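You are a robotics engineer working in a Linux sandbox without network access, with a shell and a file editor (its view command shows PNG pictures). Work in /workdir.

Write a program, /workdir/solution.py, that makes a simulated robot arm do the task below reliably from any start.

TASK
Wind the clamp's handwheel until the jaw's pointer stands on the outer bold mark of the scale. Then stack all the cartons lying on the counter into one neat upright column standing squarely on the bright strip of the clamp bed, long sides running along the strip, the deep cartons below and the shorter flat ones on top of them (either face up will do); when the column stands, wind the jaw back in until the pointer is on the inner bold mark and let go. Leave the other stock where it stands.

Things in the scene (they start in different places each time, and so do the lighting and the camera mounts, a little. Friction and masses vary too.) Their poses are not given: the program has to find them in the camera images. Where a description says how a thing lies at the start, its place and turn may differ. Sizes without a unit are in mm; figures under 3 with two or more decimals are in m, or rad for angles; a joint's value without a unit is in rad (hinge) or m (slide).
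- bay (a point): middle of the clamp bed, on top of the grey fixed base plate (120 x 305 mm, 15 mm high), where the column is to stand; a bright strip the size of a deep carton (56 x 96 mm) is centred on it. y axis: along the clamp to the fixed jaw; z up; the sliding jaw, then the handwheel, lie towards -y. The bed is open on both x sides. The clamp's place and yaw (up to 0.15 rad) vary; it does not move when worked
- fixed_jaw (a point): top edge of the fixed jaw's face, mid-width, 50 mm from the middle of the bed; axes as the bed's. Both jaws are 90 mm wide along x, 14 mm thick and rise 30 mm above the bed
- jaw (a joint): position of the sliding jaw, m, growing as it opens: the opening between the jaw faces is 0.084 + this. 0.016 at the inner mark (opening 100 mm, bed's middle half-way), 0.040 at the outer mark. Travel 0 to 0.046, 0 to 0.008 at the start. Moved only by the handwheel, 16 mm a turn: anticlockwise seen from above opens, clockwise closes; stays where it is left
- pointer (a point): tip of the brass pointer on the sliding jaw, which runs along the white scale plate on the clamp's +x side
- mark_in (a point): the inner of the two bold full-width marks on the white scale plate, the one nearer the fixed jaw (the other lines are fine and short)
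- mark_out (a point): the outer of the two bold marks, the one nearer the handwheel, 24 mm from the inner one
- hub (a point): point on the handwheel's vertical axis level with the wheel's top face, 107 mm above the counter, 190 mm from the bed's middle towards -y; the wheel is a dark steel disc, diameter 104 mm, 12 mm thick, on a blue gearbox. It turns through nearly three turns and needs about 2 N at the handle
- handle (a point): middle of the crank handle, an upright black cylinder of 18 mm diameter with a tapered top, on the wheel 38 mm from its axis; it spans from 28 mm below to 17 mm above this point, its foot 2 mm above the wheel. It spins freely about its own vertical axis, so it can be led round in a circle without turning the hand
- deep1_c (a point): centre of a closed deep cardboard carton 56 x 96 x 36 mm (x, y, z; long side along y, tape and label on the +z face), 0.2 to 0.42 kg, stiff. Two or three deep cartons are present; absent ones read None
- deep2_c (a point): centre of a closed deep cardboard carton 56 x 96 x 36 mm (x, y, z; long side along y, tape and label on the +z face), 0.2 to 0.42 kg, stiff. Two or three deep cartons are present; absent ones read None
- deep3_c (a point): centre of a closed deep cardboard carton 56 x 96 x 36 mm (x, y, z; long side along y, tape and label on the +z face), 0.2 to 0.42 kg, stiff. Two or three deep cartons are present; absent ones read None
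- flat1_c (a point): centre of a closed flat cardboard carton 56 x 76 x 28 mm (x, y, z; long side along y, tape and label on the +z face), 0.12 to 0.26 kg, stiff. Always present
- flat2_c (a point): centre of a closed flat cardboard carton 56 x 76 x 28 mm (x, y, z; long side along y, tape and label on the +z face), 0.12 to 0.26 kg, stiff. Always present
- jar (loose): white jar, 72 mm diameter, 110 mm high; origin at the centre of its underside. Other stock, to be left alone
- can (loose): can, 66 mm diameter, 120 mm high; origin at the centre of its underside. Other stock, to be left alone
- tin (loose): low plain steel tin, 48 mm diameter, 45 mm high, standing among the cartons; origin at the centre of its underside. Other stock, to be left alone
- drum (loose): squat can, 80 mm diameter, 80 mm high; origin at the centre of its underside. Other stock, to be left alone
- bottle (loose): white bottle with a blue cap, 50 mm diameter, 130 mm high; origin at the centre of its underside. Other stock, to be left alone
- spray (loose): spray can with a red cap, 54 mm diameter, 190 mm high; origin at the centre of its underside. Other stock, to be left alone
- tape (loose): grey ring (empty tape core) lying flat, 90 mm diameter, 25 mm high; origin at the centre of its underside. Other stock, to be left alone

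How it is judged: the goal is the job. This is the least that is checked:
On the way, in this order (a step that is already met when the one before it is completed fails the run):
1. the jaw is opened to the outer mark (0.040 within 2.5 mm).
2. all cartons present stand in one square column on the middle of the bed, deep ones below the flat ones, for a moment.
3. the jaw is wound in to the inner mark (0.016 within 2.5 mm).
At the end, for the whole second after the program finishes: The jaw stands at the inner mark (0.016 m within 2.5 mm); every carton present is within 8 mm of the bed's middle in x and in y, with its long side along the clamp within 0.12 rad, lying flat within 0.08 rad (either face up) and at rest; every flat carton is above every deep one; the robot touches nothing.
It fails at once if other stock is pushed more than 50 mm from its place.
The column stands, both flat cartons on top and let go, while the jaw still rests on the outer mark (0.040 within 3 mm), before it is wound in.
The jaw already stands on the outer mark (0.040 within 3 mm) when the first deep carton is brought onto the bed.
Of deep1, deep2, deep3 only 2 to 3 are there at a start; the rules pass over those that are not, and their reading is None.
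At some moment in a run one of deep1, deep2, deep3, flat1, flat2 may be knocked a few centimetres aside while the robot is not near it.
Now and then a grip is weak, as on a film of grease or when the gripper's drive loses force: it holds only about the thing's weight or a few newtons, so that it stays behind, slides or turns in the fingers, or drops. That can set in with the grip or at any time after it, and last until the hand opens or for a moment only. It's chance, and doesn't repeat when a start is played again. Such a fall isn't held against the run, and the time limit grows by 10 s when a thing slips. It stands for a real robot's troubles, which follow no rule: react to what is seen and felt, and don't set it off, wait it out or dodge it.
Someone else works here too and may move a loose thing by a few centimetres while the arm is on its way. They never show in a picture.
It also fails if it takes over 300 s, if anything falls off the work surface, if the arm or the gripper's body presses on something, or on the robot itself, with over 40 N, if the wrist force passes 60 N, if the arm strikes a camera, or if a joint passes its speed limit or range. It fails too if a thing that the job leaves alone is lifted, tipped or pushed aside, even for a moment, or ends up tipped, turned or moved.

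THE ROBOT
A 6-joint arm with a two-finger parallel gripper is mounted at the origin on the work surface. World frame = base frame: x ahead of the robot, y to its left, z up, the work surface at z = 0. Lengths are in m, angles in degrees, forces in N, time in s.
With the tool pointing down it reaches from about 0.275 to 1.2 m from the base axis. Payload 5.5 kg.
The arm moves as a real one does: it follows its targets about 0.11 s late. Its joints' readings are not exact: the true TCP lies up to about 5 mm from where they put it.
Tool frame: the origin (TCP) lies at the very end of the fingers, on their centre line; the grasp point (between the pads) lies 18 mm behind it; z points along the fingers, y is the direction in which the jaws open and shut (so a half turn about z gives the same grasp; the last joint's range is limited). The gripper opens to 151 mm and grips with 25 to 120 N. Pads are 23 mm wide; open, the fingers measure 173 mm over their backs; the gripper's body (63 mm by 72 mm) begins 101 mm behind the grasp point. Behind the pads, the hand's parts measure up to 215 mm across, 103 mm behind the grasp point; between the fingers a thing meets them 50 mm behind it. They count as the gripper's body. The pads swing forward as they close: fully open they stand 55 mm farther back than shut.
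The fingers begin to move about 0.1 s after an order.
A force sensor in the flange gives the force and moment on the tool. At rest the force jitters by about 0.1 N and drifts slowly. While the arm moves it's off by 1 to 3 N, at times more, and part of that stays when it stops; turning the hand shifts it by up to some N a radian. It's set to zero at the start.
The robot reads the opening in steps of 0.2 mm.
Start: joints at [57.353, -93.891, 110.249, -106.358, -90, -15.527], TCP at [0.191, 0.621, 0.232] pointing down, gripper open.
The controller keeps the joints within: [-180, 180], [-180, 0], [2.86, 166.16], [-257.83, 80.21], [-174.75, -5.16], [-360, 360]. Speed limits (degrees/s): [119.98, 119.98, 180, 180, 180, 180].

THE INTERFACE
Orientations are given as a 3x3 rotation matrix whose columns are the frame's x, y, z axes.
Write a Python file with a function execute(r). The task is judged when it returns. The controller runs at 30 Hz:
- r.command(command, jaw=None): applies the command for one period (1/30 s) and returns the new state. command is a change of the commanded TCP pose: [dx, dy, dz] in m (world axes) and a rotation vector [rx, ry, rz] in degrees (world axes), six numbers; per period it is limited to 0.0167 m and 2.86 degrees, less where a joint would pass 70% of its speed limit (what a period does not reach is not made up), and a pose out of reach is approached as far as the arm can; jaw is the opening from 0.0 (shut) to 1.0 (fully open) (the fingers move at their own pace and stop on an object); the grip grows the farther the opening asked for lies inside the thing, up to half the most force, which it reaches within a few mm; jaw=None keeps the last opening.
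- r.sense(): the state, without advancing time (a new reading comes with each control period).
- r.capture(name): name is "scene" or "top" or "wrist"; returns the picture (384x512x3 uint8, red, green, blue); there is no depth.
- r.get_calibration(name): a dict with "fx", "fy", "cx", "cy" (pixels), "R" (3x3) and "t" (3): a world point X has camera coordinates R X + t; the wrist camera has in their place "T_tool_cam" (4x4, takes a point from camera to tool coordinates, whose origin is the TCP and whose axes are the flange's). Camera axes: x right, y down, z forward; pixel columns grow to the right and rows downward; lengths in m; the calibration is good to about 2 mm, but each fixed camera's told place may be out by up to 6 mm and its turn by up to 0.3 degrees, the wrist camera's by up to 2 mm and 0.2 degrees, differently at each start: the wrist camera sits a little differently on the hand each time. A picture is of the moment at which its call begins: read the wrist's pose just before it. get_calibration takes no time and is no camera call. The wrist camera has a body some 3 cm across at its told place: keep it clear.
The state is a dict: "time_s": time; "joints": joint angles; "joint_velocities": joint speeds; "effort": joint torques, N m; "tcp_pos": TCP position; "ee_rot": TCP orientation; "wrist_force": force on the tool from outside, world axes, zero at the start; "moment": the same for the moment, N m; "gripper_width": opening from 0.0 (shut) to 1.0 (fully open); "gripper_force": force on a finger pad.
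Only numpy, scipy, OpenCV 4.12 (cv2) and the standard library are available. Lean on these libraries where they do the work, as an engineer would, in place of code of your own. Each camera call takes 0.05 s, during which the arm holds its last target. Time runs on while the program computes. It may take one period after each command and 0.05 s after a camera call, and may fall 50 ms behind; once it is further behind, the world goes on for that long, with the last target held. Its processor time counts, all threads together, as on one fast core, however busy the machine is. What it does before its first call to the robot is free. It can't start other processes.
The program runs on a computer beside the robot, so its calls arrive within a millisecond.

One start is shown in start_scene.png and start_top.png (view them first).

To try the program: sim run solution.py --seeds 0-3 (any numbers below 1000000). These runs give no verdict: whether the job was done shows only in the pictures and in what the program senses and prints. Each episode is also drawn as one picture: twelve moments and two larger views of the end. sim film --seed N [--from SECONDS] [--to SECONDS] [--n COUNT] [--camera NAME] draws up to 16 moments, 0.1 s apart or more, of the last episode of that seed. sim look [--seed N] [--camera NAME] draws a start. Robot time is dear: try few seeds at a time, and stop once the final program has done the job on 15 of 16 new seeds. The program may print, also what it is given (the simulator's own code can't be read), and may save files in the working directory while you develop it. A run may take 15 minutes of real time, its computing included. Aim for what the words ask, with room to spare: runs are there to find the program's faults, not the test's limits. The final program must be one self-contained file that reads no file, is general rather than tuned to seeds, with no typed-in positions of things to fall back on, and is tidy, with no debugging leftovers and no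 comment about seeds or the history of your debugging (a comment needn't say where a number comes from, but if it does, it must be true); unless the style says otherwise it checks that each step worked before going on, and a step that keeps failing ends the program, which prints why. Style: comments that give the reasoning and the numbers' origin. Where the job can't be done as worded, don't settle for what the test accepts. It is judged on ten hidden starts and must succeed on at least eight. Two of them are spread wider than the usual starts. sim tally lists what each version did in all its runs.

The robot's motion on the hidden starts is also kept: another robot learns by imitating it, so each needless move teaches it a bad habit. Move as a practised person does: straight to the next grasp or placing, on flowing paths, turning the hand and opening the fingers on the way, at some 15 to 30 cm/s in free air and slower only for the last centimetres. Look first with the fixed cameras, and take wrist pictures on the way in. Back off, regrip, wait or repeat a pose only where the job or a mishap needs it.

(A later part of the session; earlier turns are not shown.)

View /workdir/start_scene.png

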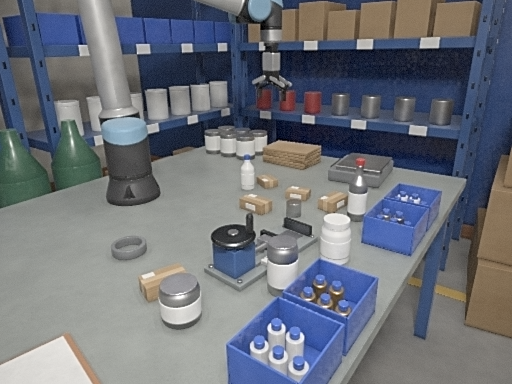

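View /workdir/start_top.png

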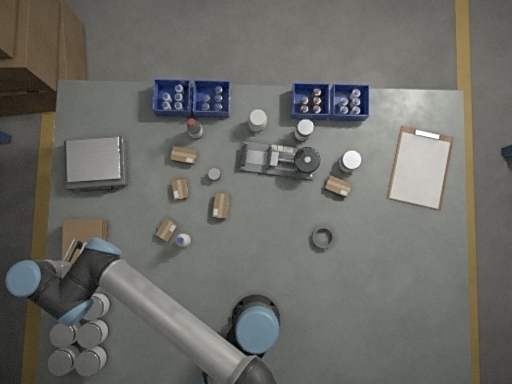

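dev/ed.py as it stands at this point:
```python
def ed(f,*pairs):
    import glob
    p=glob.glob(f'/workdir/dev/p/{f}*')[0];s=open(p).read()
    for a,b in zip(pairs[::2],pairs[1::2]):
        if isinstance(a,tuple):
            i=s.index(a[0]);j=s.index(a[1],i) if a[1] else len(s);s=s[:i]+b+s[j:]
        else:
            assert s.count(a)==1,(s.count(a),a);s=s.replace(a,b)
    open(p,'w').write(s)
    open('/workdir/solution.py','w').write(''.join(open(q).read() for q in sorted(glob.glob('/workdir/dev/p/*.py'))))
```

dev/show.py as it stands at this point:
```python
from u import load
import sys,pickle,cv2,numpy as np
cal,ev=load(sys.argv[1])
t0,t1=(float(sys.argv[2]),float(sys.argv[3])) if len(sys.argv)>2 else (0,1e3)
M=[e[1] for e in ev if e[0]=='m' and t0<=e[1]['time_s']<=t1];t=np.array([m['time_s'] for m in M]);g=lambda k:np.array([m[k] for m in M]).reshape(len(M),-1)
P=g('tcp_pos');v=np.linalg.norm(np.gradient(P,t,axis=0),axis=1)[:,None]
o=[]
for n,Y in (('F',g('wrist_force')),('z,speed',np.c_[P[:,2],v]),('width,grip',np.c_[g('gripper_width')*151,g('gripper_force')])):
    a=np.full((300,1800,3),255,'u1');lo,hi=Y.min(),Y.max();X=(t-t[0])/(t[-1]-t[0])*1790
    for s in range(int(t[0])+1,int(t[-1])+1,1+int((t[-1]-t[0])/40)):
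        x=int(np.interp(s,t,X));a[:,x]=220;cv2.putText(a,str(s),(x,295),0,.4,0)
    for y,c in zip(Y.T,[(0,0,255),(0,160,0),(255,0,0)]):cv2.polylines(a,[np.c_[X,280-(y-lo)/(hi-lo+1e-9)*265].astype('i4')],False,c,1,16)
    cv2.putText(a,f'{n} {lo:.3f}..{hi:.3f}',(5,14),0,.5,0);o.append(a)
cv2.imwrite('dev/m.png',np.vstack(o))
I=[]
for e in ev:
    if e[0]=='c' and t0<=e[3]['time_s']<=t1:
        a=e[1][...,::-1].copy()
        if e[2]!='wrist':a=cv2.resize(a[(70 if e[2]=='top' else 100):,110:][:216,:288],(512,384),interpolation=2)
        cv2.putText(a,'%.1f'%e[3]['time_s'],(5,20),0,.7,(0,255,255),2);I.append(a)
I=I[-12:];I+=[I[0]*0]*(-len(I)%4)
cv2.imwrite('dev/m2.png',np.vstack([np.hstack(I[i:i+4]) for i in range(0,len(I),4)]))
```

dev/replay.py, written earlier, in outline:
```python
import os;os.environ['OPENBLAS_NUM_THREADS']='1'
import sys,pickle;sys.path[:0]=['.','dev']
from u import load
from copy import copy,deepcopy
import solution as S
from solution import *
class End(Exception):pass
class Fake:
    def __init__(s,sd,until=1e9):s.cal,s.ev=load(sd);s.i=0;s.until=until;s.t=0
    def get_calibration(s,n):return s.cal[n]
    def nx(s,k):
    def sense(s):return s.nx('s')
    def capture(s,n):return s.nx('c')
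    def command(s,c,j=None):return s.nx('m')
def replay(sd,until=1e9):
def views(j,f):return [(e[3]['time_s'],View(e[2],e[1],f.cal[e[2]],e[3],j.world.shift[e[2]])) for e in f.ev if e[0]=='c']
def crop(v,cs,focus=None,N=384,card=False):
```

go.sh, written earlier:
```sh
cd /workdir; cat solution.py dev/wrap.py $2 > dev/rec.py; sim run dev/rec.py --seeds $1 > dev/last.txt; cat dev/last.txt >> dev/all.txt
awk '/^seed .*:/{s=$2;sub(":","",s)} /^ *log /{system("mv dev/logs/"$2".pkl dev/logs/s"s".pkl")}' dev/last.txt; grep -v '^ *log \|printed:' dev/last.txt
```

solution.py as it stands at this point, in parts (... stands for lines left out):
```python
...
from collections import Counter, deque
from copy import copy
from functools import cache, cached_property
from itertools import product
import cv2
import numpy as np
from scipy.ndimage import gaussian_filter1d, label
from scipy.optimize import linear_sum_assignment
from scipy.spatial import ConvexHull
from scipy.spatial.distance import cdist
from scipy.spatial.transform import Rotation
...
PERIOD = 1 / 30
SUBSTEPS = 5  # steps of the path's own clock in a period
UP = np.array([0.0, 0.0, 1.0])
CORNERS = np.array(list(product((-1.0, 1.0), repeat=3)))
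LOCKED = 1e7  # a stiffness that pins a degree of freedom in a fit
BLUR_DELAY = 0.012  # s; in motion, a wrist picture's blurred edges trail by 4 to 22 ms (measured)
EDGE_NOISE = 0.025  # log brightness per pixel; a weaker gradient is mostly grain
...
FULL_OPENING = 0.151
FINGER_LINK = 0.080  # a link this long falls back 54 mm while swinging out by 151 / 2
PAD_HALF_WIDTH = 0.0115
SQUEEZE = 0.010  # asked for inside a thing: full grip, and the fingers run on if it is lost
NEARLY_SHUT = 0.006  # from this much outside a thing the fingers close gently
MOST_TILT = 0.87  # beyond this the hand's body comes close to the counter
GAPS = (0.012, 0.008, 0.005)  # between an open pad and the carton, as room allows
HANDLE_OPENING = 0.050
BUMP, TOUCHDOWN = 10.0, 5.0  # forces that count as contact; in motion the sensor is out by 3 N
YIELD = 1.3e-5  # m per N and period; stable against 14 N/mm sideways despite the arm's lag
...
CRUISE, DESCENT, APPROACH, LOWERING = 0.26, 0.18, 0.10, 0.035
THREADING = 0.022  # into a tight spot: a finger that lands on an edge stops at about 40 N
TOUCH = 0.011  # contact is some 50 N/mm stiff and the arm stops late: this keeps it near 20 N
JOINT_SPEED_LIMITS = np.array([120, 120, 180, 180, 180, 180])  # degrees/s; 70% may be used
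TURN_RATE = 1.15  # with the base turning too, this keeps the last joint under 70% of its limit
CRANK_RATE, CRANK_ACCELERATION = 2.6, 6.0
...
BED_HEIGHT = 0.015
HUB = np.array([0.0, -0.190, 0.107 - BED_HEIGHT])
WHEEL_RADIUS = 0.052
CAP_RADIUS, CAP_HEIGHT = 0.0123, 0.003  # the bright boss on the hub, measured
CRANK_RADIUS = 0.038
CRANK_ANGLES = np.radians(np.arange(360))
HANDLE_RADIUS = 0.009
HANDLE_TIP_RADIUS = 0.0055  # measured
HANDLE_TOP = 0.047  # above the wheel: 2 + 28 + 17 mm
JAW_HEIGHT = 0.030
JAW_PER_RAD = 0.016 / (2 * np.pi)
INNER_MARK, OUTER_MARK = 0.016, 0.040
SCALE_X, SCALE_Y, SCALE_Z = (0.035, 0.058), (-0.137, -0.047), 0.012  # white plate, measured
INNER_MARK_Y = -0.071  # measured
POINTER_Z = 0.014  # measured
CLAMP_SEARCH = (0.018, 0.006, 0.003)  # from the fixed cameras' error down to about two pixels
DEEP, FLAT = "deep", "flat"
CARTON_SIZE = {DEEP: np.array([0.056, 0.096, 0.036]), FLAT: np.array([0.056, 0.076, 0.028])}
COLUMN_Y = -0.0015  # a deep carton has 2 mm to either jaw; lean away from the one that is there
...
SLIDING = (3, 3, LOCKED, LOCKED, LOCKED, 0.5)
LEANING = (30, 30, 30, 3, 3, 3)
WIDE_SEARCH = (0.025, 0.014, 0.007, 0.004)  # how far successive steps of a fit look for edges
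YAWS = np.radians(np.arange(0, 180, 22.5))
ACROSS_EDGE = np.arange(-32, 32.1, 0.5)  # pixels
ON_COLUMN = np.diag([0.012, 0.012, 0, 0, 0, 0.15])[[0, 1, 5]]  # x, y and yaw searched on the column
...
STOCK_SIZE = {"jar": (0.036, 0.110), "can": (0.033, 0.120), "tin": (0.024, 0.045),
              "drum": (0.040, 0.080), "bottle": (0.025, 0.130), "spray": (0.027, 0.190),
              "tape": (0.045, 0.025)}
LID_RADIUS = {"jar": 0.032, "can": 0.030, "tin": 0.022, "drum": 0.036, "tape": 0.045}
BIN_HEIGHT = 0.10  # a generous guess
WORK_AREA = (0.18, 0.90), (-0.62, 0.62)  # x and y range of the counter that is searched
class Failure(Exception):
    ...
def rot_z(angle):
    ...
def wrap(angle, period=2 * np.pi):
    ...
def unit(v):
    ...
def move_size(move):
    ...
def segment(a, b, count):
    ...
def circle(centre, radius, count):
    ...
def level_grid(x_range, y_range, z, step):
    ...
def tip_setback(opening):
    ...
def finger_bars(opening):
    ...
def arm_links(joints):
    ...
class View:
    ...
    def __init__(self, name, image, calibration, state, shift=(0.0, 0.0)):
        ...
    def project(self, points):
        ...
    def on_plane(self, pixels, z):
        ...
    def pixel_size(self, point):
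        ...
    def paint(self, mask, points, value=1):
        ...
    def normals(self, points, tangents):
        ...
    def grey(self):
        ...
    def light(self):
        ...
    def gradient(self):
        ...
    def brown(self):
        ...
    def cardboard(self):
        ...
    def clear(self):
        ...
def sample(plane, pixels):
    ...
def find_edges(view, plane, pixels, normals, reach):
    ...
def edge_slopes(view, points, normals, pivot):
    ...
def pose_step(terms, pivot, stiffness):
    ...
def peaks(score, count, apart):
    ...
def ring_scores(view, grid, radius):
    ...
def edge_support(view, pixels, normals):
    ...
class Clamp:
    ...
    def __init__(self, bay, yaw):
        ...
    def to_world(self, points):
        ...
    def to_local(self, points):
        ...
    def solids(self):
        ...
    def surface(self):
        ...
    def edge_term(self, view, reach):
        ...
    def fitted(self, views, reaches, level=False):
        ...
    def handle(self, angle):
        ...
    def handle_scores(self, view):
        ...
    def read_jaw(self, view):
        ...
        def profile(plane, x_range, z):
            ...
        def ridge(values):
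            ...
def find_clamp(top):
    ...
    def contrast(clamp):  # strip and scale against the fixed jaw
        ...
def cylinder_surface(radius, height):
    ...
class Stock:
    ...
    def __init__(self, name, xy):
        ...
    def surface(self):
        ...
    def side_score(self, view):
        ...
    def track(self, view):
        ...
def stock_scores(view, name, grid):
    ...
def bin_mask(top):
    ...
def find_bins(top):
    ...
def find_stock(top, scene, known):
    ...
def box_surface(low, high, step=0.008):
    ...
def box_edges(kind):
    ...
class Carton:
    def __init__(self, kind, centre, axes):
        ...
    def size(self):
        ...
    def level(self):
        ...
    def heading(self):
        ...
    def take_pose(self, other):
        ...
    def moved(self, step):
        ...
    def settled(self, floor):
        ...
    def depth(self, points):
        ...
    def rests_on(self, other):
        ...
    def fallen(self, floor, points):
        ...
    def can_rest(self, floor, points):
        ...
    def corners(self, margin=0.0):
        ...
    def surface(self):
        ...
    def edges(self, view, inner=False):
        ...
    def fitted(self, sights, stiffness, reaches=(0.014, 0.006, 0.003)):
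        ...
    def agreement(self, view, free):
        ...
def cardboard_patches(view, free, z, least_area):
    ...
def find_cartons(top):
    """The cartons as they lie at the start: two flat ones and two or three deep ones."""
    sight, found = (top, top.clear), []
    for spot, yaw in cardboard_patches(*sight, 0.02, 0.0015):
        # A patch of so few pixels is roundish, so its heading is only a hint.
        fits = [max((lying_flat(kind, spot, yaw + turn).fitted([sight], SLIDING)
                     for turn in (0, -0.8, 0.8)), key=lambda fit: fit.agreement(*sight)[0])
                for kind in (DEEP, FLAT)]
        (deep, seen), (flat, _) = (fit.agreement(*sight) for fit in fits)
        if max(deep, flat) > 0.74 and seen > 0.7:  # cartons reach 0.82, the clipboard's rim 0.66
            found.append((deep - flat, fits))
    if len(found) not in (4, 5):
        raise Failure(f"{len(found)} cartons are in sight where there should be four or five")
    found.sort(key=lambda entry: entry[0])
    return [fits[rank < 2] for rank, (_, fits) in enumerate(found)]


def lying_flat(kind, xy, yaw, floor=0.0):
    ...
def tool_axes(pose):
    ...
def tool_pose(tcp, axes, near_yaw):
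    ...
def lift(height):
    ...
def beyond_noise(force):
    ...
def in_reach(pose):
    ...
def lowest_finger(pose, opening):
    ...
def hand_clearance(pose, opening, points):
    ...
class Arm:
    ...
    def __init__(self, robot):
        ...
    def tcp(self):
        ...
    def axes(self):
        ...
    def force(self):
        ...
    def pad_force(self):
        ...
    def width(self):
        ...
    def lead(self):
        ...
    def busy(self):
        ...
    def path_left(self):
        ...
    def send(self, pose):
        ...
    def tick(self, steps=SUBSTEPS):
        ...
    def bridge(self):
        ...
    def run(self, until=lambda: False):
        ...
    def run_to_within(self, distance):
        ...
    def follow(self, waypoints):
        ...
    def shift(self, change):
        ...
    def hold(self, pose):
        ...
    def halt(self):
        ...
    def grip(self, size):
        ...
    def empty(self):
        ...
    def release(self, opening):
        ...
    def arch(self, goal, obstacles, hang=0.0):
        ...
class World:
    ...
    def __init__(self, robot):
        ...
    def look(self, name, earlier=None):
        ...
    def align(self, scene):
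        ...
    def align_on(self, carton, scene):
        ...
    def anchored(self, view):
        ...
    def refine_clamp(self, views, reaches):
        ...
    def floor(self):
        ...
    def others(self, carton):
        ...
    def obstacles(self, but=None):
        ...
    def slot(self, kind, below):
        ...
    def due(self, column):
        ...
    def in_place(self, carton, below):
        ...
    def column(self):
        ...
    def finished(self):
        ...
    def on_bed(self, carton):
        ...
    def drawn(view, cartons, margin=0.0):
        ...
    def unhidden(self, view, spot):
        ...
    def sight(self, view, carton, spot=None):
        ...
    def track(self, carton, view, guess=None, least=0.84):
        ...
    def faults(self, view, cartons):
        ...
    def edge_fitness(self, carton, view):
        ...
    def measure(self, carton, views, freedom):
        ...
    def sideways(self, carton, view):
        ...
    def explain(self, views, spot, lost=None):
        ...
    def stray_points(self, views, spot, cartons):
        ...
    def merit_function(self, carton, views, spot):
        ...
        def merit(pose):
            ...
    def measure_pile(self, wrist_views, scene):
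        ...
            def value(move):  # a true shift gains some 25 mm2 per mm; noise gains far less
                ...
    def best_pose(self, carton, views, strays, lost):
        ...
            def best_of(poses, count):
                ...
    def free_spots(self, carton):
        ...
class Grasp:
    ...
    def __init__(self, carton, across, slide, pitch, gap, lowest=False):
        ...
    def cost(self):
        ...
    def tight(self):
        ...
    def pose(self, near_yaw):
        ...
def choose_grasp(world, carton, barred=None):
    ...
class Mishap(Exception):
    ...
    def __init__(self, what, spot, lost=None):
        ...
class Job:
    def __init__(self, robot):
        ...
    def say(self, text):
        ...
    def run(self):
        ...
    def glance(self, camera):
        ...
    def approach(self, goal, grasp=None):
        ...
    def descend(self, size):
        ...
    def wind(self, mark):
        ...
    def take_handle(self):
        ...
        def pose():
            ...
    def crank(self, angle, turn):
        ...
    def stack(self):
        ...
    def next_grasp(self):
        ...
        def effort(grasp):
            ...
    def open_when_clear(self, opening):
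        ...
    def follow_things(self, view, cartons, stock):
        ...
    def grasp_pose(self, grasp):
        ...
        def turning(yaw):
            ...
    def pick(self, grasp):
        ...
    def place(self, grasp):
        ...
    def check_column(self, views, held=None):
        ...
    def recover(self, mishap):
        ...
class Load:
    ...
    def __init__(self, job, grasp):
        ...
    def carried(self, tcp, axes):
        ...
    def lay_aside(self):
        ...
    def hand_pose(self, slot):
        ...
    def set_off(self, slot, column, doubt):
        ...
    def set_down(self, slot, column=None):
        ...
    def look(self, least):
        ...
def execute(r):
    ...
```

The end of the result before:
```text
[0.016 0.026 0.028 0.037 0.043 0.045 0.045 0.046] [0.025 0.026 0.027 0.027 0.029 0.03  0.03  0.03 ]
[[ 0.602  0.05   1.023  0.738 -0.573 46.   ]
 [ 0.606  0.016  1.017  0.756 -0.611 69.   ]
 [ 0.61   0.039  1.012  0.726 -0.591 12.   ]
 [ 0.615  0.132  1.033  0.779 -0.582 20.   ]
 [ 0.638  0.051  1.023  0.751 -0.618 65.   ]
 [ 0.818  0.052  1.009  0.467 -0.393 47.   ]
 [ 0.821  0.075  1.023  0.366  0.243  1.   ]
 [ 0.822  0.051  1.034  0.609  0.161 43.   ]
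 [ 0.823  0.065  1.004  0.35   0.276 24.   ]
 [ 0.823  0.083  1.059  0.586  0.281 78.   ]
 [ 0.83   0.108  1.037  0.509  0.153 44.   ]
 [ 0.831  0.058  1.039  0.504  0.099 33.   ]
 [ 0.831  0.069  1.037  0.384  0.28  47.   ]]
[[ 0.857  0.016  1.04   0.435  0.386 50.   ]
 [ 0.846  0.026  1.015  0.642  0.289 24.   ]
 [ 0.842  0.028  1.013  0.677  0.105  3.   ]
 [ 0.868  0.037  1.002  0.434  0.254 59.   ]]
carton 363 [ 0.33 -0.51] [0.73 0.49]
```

```bash
cd /workdir/dev; python3 - <<'E'
from ed import ed
ed('40',"> 0.74 and seen > 0.7:  # cartons reach 0.82, the clipboard's rim 0.66","> 0.73 and seen > 0.7:  # cartons score over 0.8, the clipboard under 0.65")
E
cd ..; sim run solution.py --seeds 100-103 | tee -a dev/final.txt
```

```text
seed 100: ran (48.31 s, 0.26 s of it while the program computed)
  peaks (forces smoothed over 0.04 s; joint_speed as a share of its limit): {'wrist_N': 17.99, 'joint_speed': 0.47}; upsets: ['flat2 knocked at 8.7 s']
  printed:
      10.4 s  pointer at 39.8 mm, mark at 40
      16.5 s  deep carton set on the column
      21.7 s  deep carton set on the column
      25.5 s  the carton slipped out of the fingers; looking again
      30.8 s  flat carton set on the column
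      38.1 s  flat carton set on the column
      45.5 s  pointer at 15.8 mm, mark at 16
      46.9 s  the column stands and the jaw is on the inner mark
seed 101: ran (79.72 s, 1.0 s of it while the program computed)
  peaks (forces smoothed over 0.04 s; joint_speed as a share of its limit): {'wrist_N': 22.06, 'joint_speed': 0.45}; upsets: ['deep1 knocked at 38.3 s']
  printed:
      10.4 s  pointer at 40.0 mm, mark at 40
      15.0 s  the carton slipped out of the fingers; looking again
      20.7 s  deep carton set on the column
      27.6 s  deep carton set on the column
      37.0 s  flat carton set on the column
      41.2 s  the column is not as it should be; looking again
      51.8 s  flat carton laid on the counter
      55.9 s  deep carton set on the column
      61.1 s  flat carton set on the column
      69.5 s  flat carton set on the column
      76.9 s  pointer at 16.0 mm, mark at 16
      78.3 s  the column stands and the jaw is on the inner mark
seed 102: stopped at 13.81 s: the force at the wrist passed 60 N (13.81 s, 0.16 s of it while the program computed)
  peaks (forces smoothed over 0.04 s; joint_speed as a share of its limit): {'wrist_N': 63.94, 'joint_speed': 0.51}; upsets: ['deep1 was moved 26 mm at 5.6 s', 'flat1 knocked at 11.6 s']
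  printed:
      11.3 s  pointer at 40.0 mm, mark at 40
      12.8 s  the carton or its neighbours have moved; aiming anew
seed 103: ran (56.59 s, 0.29 s of it while the program computed)
  peaks (forces smoothed over 0.04 s; joint_speed as a share of its limit): {'wrist_N': 17.62, 'joint_speed': 0.52}; upsets: ['deep1 was moved 18 mm at 13.9 s', 'flat1 knocked at 25.0 s']
  printed:
      11.4 s  pointer at 39.8 mm, mark at 40
      19.6 s  deep carton set on the column
      26.1 s  deep carton set on the column
      34.0 s  deep carton set on the column
      39.6 s  flat carton set on the column
      46.8 s  flat carton set on the column
      53.8 s  pointer at 16.2 mm, mark at 16
      55.2 s  the column stands and the jaw is on the inner mark
seed 100 drawn, picture: /workdir/pics/film_41_100.png
seed 101 drawn, picture: /workdir/pics/film_41_101.png
seed 102 drawn, picture: /workdir/pics/film_41_102.png
seed 103 drawn, picture: /workdir/pics/film_41_103.png
4 run
```

```bash
cd /workdir; cat > dev/hk3.py <<'E'

def HOOK(q,c,jaw):
    if q.r.sense()['time_s']>16: raise Failure('test end')
    return c,jaw
E
sh dev/go.sh 102 dev/hk3.py; python3 dev/show.py 102 0 16; cat > dev/t10.py <<'E'
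import sys;sys.path.insert(0,'dev')
from replay import *
tr=World.track
def T(s,c,v,*a,**k):
    r=tr(s,c,v,*a,**k)
    print(' track',s.robot.t,r,v.name,v.tcp*1e3,c.centre*1e3,round(c.heading,3))
    return r
World.track=T
cg=S.choose_grasp
def G(*a,**k):
    g=cg(*a,**k)
    if g:print('grasp',g.carton.centre,g.across,g.slide,g.gap,round(g.room,4),round(g.cost,1))
    return g
S.choose_grasp=G
j,f=replay(int(sys.argv[1]));print(j.world.clamp.bay,[(s.name,s.xy) for s in j.world.stock if s.name=='tin'])
for e in f.ev[-45:]:
    if e[0]=='m': s=e[1];print('%.3f'%s['time_s'],np.round(np.array(s['tcp_pos'])*1e3,1),'%.3f'%np.arctan2(s['ee_rot'][1][0],s['ee_rot'][0][0]),round(s['gripper_width']*151),np.round(s['wrist_force']),np.round(s['moment'],1))
E
python3 dev/t10.py 102
```

View /workdir/dev/m2.png

```text
seed 102: stopped at 13.87 s: the force at the wrist passed 60 N (13.87 s, 0.23 s of it while the program computed)
  peaks (forces smoothed over 0.04 s; joint_speed as a share of its limit): {'wrist_N': 63.65, 'joint_speed': 0.51}; upsets: ['deep1 was moved 26 mm at 5.7 s', 'flat1 knocked at 11.6 s']
      11.4 s  pointer at 39.8 mm, mark at 40
      12.9 s  the carton or its neighbours have moved; aiming anew
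seed 102 drawn, picture: /workdir/pics/film_42_102.png
1 run
 track 0.4417 None wrist [191.3555 621.2144 232.0103] [489.8607 245.2208  14.    ] 2.288
 track 0.475 True wrist [191.3555 621.2144 232.0103] [447.1178 445.3948  14.    ] 0.941
 track 0.5083 None wrist [191.3555 621.2144 232.0103] [ 364.5253 -290.1705   18.    ] 2.606
 track 0.5417 None wrist [191.3555 621.2144 232.0103] [584.0367 378.8411  18.    ] 2.26
 track 1.1917 True wrist [239.9026 519.1768 245.1336] [491.9074 238.5079  14.    ] 2.189
 track 1.225 True wrist [239.9026 519.1768 245.1336] [446.6309 449.8804  14.    ] 0.956
 track 1.2583 None wrist [239.9026 519.1768 245.1336] [ 364.5253 -290.1705   18.    ] 2.606
 track 1.2917 True wrist [239.9026 519.1768 245.1336] [583.3107 373.6048  18.    ] 2.228
 track 1.9417 True wrist [323.6989 342.2118 242.2015] [490.8438 237.1116  14.    ] 2.193
 track 1.975 True wrist [323.6989 342.2118 242.2015] [444.4757 448.7409  14.    ] 0.94
 track 2.0083 True wrist [323.6989 342.2118 242.2015] [ 360.2806 -301.0298   18.    ] 2.537
 track 2.0417 True wrist [323.6989 342.2118 242.2015] [582.5254 373.773   18.    ] 2.236
  11.4 s  pointer at 39.8 mm, mark at 40
grasp [ 0.3603 -0.301   0.0163] 0 0 0.012 0.0433 0.0
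grasp [0.5825 0.3738 0.0163] 0 0 0.012 0.0635 0.0
 track 12.875 True wrist [ 392.1477 -283.2914  154.8305] [ 330.1338 -291.5237   16.3115] 2.557
  12.9 s  the carton or its neighbours have moved; aiming anew
 track 13.2917 True wrist [ 357.576  -298.3324   65.5214] [ 331.1825 -292.145    16.3115] 2.551
diverged at 13.8583
[ 0.5502 -0.0291  0.0133] [('tin', array([0.3985, 0.2105]))]
12.425 [ 445.9 -252.   191. ] 0.472 80 [2. 1. 0.] [-0.  0.  0.]
12.458 [ 439.3 -255.8  191.2] 0.510 80 [0. 0. 1.] [-0.   0.1  0. ]
12.492 [ 432.9 -259.5  190.9] 0.547 80 [1. 0. 2.] [-0.   0.1 -0. ]
12.525 [ 426.7 -263.1  190.2] 0.583 80 [ 1. -0.  1.] [-0.1  0.1  0. ]
12.558 [ 420.8 -266.6  188.7] 0.617 80 [-0. -1.  2.] [-0.1  0.1  0. ]
12.592 [ 415.3 -269.9  186.3] 0.649 80 [-1. -0.  3.] [-0.1  0.1  0. ]
12.625 [ 410.2 -272.9  182.9] 0.678 80 [-2.  0.  3.] [-0.1  0.2  0. ]
12.658 [ 405.6 -275.6  178.4] 0.705 80 [-1. -0.  3.] [-0.1  0.2 -0. ]
12.692 [ 401.5 -278.   173. ] 0.729 80 [-1. -0.  2.] [-0.1  0.1  0. ]
12.725 [ 397.7 -280.2  166.7] 0.751 80 [ 0. -1.  1.] [-0.1  0.1 -0. ]
12.758 [ 394.2 -282.1  159.6] 0.771 80 [ 0. -2.  0.] [-0.1  0.1  0. ]
12.792 [ 391.  -283.9  152.1] 0.789 80 [ 0. -0.  1.] [ 0.   0.1 -0. ]
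12.875 [ 382.9 -288.1  131.1] 0.835 80 [-2.  1. -4.] [0.  0.4 0. ]
12.908 [ 380.4 -289.3  124.4] 0.849 80 [2. 1. 5.] [ 0.2 -0.2 -0. ]
12.942 [ 377.9 -291.4  116.8] 0.865 80 [1. 0. 2.] [-0.1 -0.   0. ]
12.975 [ 375.1 -293.1  108.5] 0.882 80 [ 1. -0. -0.] [-0.1  0.1  0. ]
13.008 [ 372.3 -294.5  100.1] 0.897 80 [ 1. -1. -0.] [-0.1  0.1  0. ]
13.042 [ 369.7 -295.8   92.1] 0.912 80 [-1. -0. -2.] [-0.1  0.1  0. ]
13.075 [ 367.3 -296.9   84.7] 0.924 80 [-0. -0. -1.] [-0.1  0.   0. ]
13.108 [ 364.8 -297.8   78. ] 0.936 80 [ 1. -0. -2.] [-0.1  0.   0. ]
13.142 [ 362.3 -298.3   72.3] 0.945 80 [ 1. -0. -1.] [-0.1 -0.   0. ]
13.175 [ 359.6 -298.5   67.8] 0.954 80 [ 0. -1. -2.] [-0.1 -0.1  0. ]
13.208 [ 356.5 -298.3   64.3] 0.960 80 [ 2.  0. -1.] [-0.1 -0.2 -0. ]
13.292 [ 346.7 -296.2   59.2] 0.973 80 [-1.  1. -0.] [0.1 0.3 0. ]
13.325 [ 343.6 -295.4   58.2] 0.976 80 [ 2. -0.  1.] [-0.1 -0.2  0. ]
13.358 [ 340.2 -294.6   57. ] 0.979 80 [-0. -0.  1.] [-0.1  0.1 -0. ]
13.392 [ 337.1 -293.8   55.4] 0.981 80 [-0. -0.  0.] [ 0.   0.2 -0. ]
13.425 [ 334.6 -293.    53.3] 0.983 80 [-0. -0.  1.] [0.  0.2 0. ]
13.458 [ 332.8 -292.5   50.8] 0.984 80 [-0.  0.  0.] [0.  0.2 0. ]
13.492 [ 331.7 -292.1   47.9] 0.985 80 [-0. -0.  0.] [ 0.   0.2 -0. ]
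13.525 [ 331.  -291.9   44.9] 0.985 80 [-0.  0.  0.] [0.  0.1 0. ]
13.558 [ 330.7 -291.9   41.7] 0.985 80 [-1.  0.  0.] [ 0.   0.1 -0. ]
13.592 [ 330.7 -291.9   38.4] 0.984 80 [-1.  0.  1.] [-0.   0.1 -0. ]
13.625 [ 330.7 -292.    35.2] 0.984 80 [-0.  0.  0.] [-0.  0. -0.]
13.658 [ 330.8 -292.    31.8] 0.983 80 [0. 0. 0.] [-0.  0. -0.]
13.692 [ 330.9 -292.    28.5] 0.983 80 [-0. -0.  1.] [-0.  0. -0.]
13.725 [ 331.  -292.1   25.1] 0.982 80 [-0.  0.  0.] [-0.  0. -0.]
13.758 [ 331.1 -292.1   21.8] 0.982 80 [ 0.  0. -0.] [-0.  0.  0.]
13.792 [ 331.1 -292.1   18.5] 0.981 80 [-0. -0. -0.] [-0.  0.  0.]
13.825 [ 331.1 -292.1   15.3] 0.981 80 [-1. -0. -0.] [-0.  0. -0.]
13.858 [ 331.5 -293.2   13.1] 0.981 80 [-6.  4. 97.] [4.5 5.4 0.1]
```

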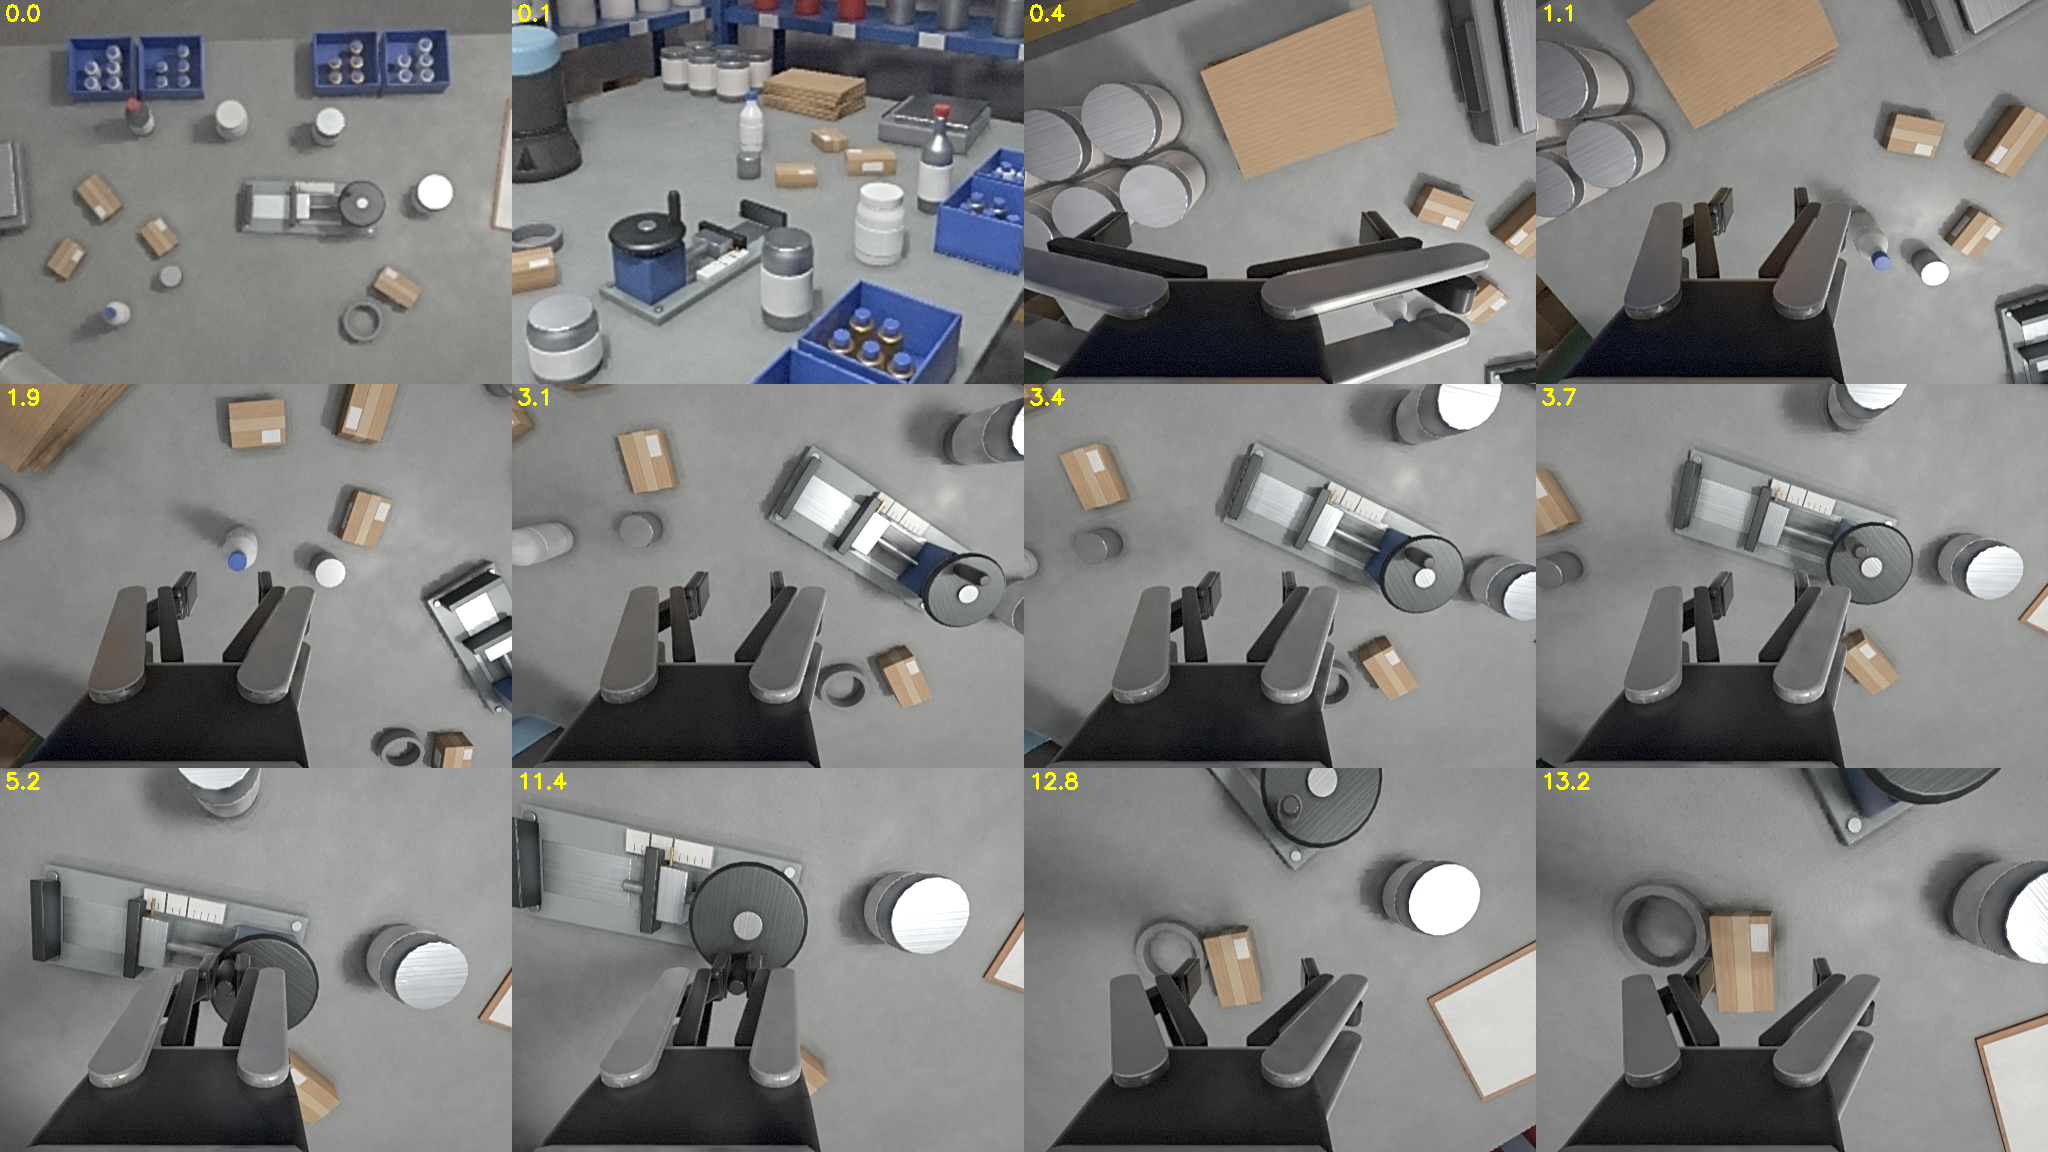

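```bash
cd /workdir; cat > dev/t15.py <<'E'
import sys;sys.path.insert(0,'dev')
from replay import *
tr=Stock.track;ss=S.stock_scores;O=[];L=[0]
def SS(v,n,g):r=ss(v,n,g);L[0]=r.max();return r
S.stock_scores=SS
def T(s,v):
    a=s.xy.copy();L[0]=0;r=tr(s,v)
    if s.name==sys.argv[2]:
        lid=v.project(circle((*a,s.height),s.radius,16)[0]);print(s.name,a,s.xy,r,'clear',sample(v.clear,lid).mean(),L[0])
        m=lid.mean(0);k=3;im=cv2.warpAffine(v.image[...,::-1],np.array([[k,0,192-k*m[0]],[0,k,192-k*m[1]]]),(384,384),flags=2)
        for q in v.project(circle((*s.xy,s.height),s.radius,32)[0]):cv2.circle(im,tuple(((q-m)*k+192).astype(int).tolist()),1,(0,255,0),-1)
        O.append(im)
    return r
Stock.track=T
j,f=replay(int(sys.argv[1]));sheet(O,5)
E
python3 dev/t15.py 102 tape
```

View /workdir/dev/m.png

```text
tape [ 0.285 -0.203] [ 0.285 -0.203] False clear 0.0 0
tape [ 0.285 -0.203] [ 0.285 -0.203] False clear 0.0 0
tape [ 0.285 -0.203] [ 0.29   -0.1815] True clear 0.8730469 0.5920863
  11.4 s  pointer at 39.8 mm, mark at 40
tape [ 0.29   -0.1815] [ 0.29   -0.1815] False clear 1.0 0.49418902
  12.9 s  the carton or its neighbours have moved; aiming anew
tape [ 0.29   -0.1815] [ 0.29   -0.1815] False clear 1.0 0.43014792
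diverged at 13.8583
```

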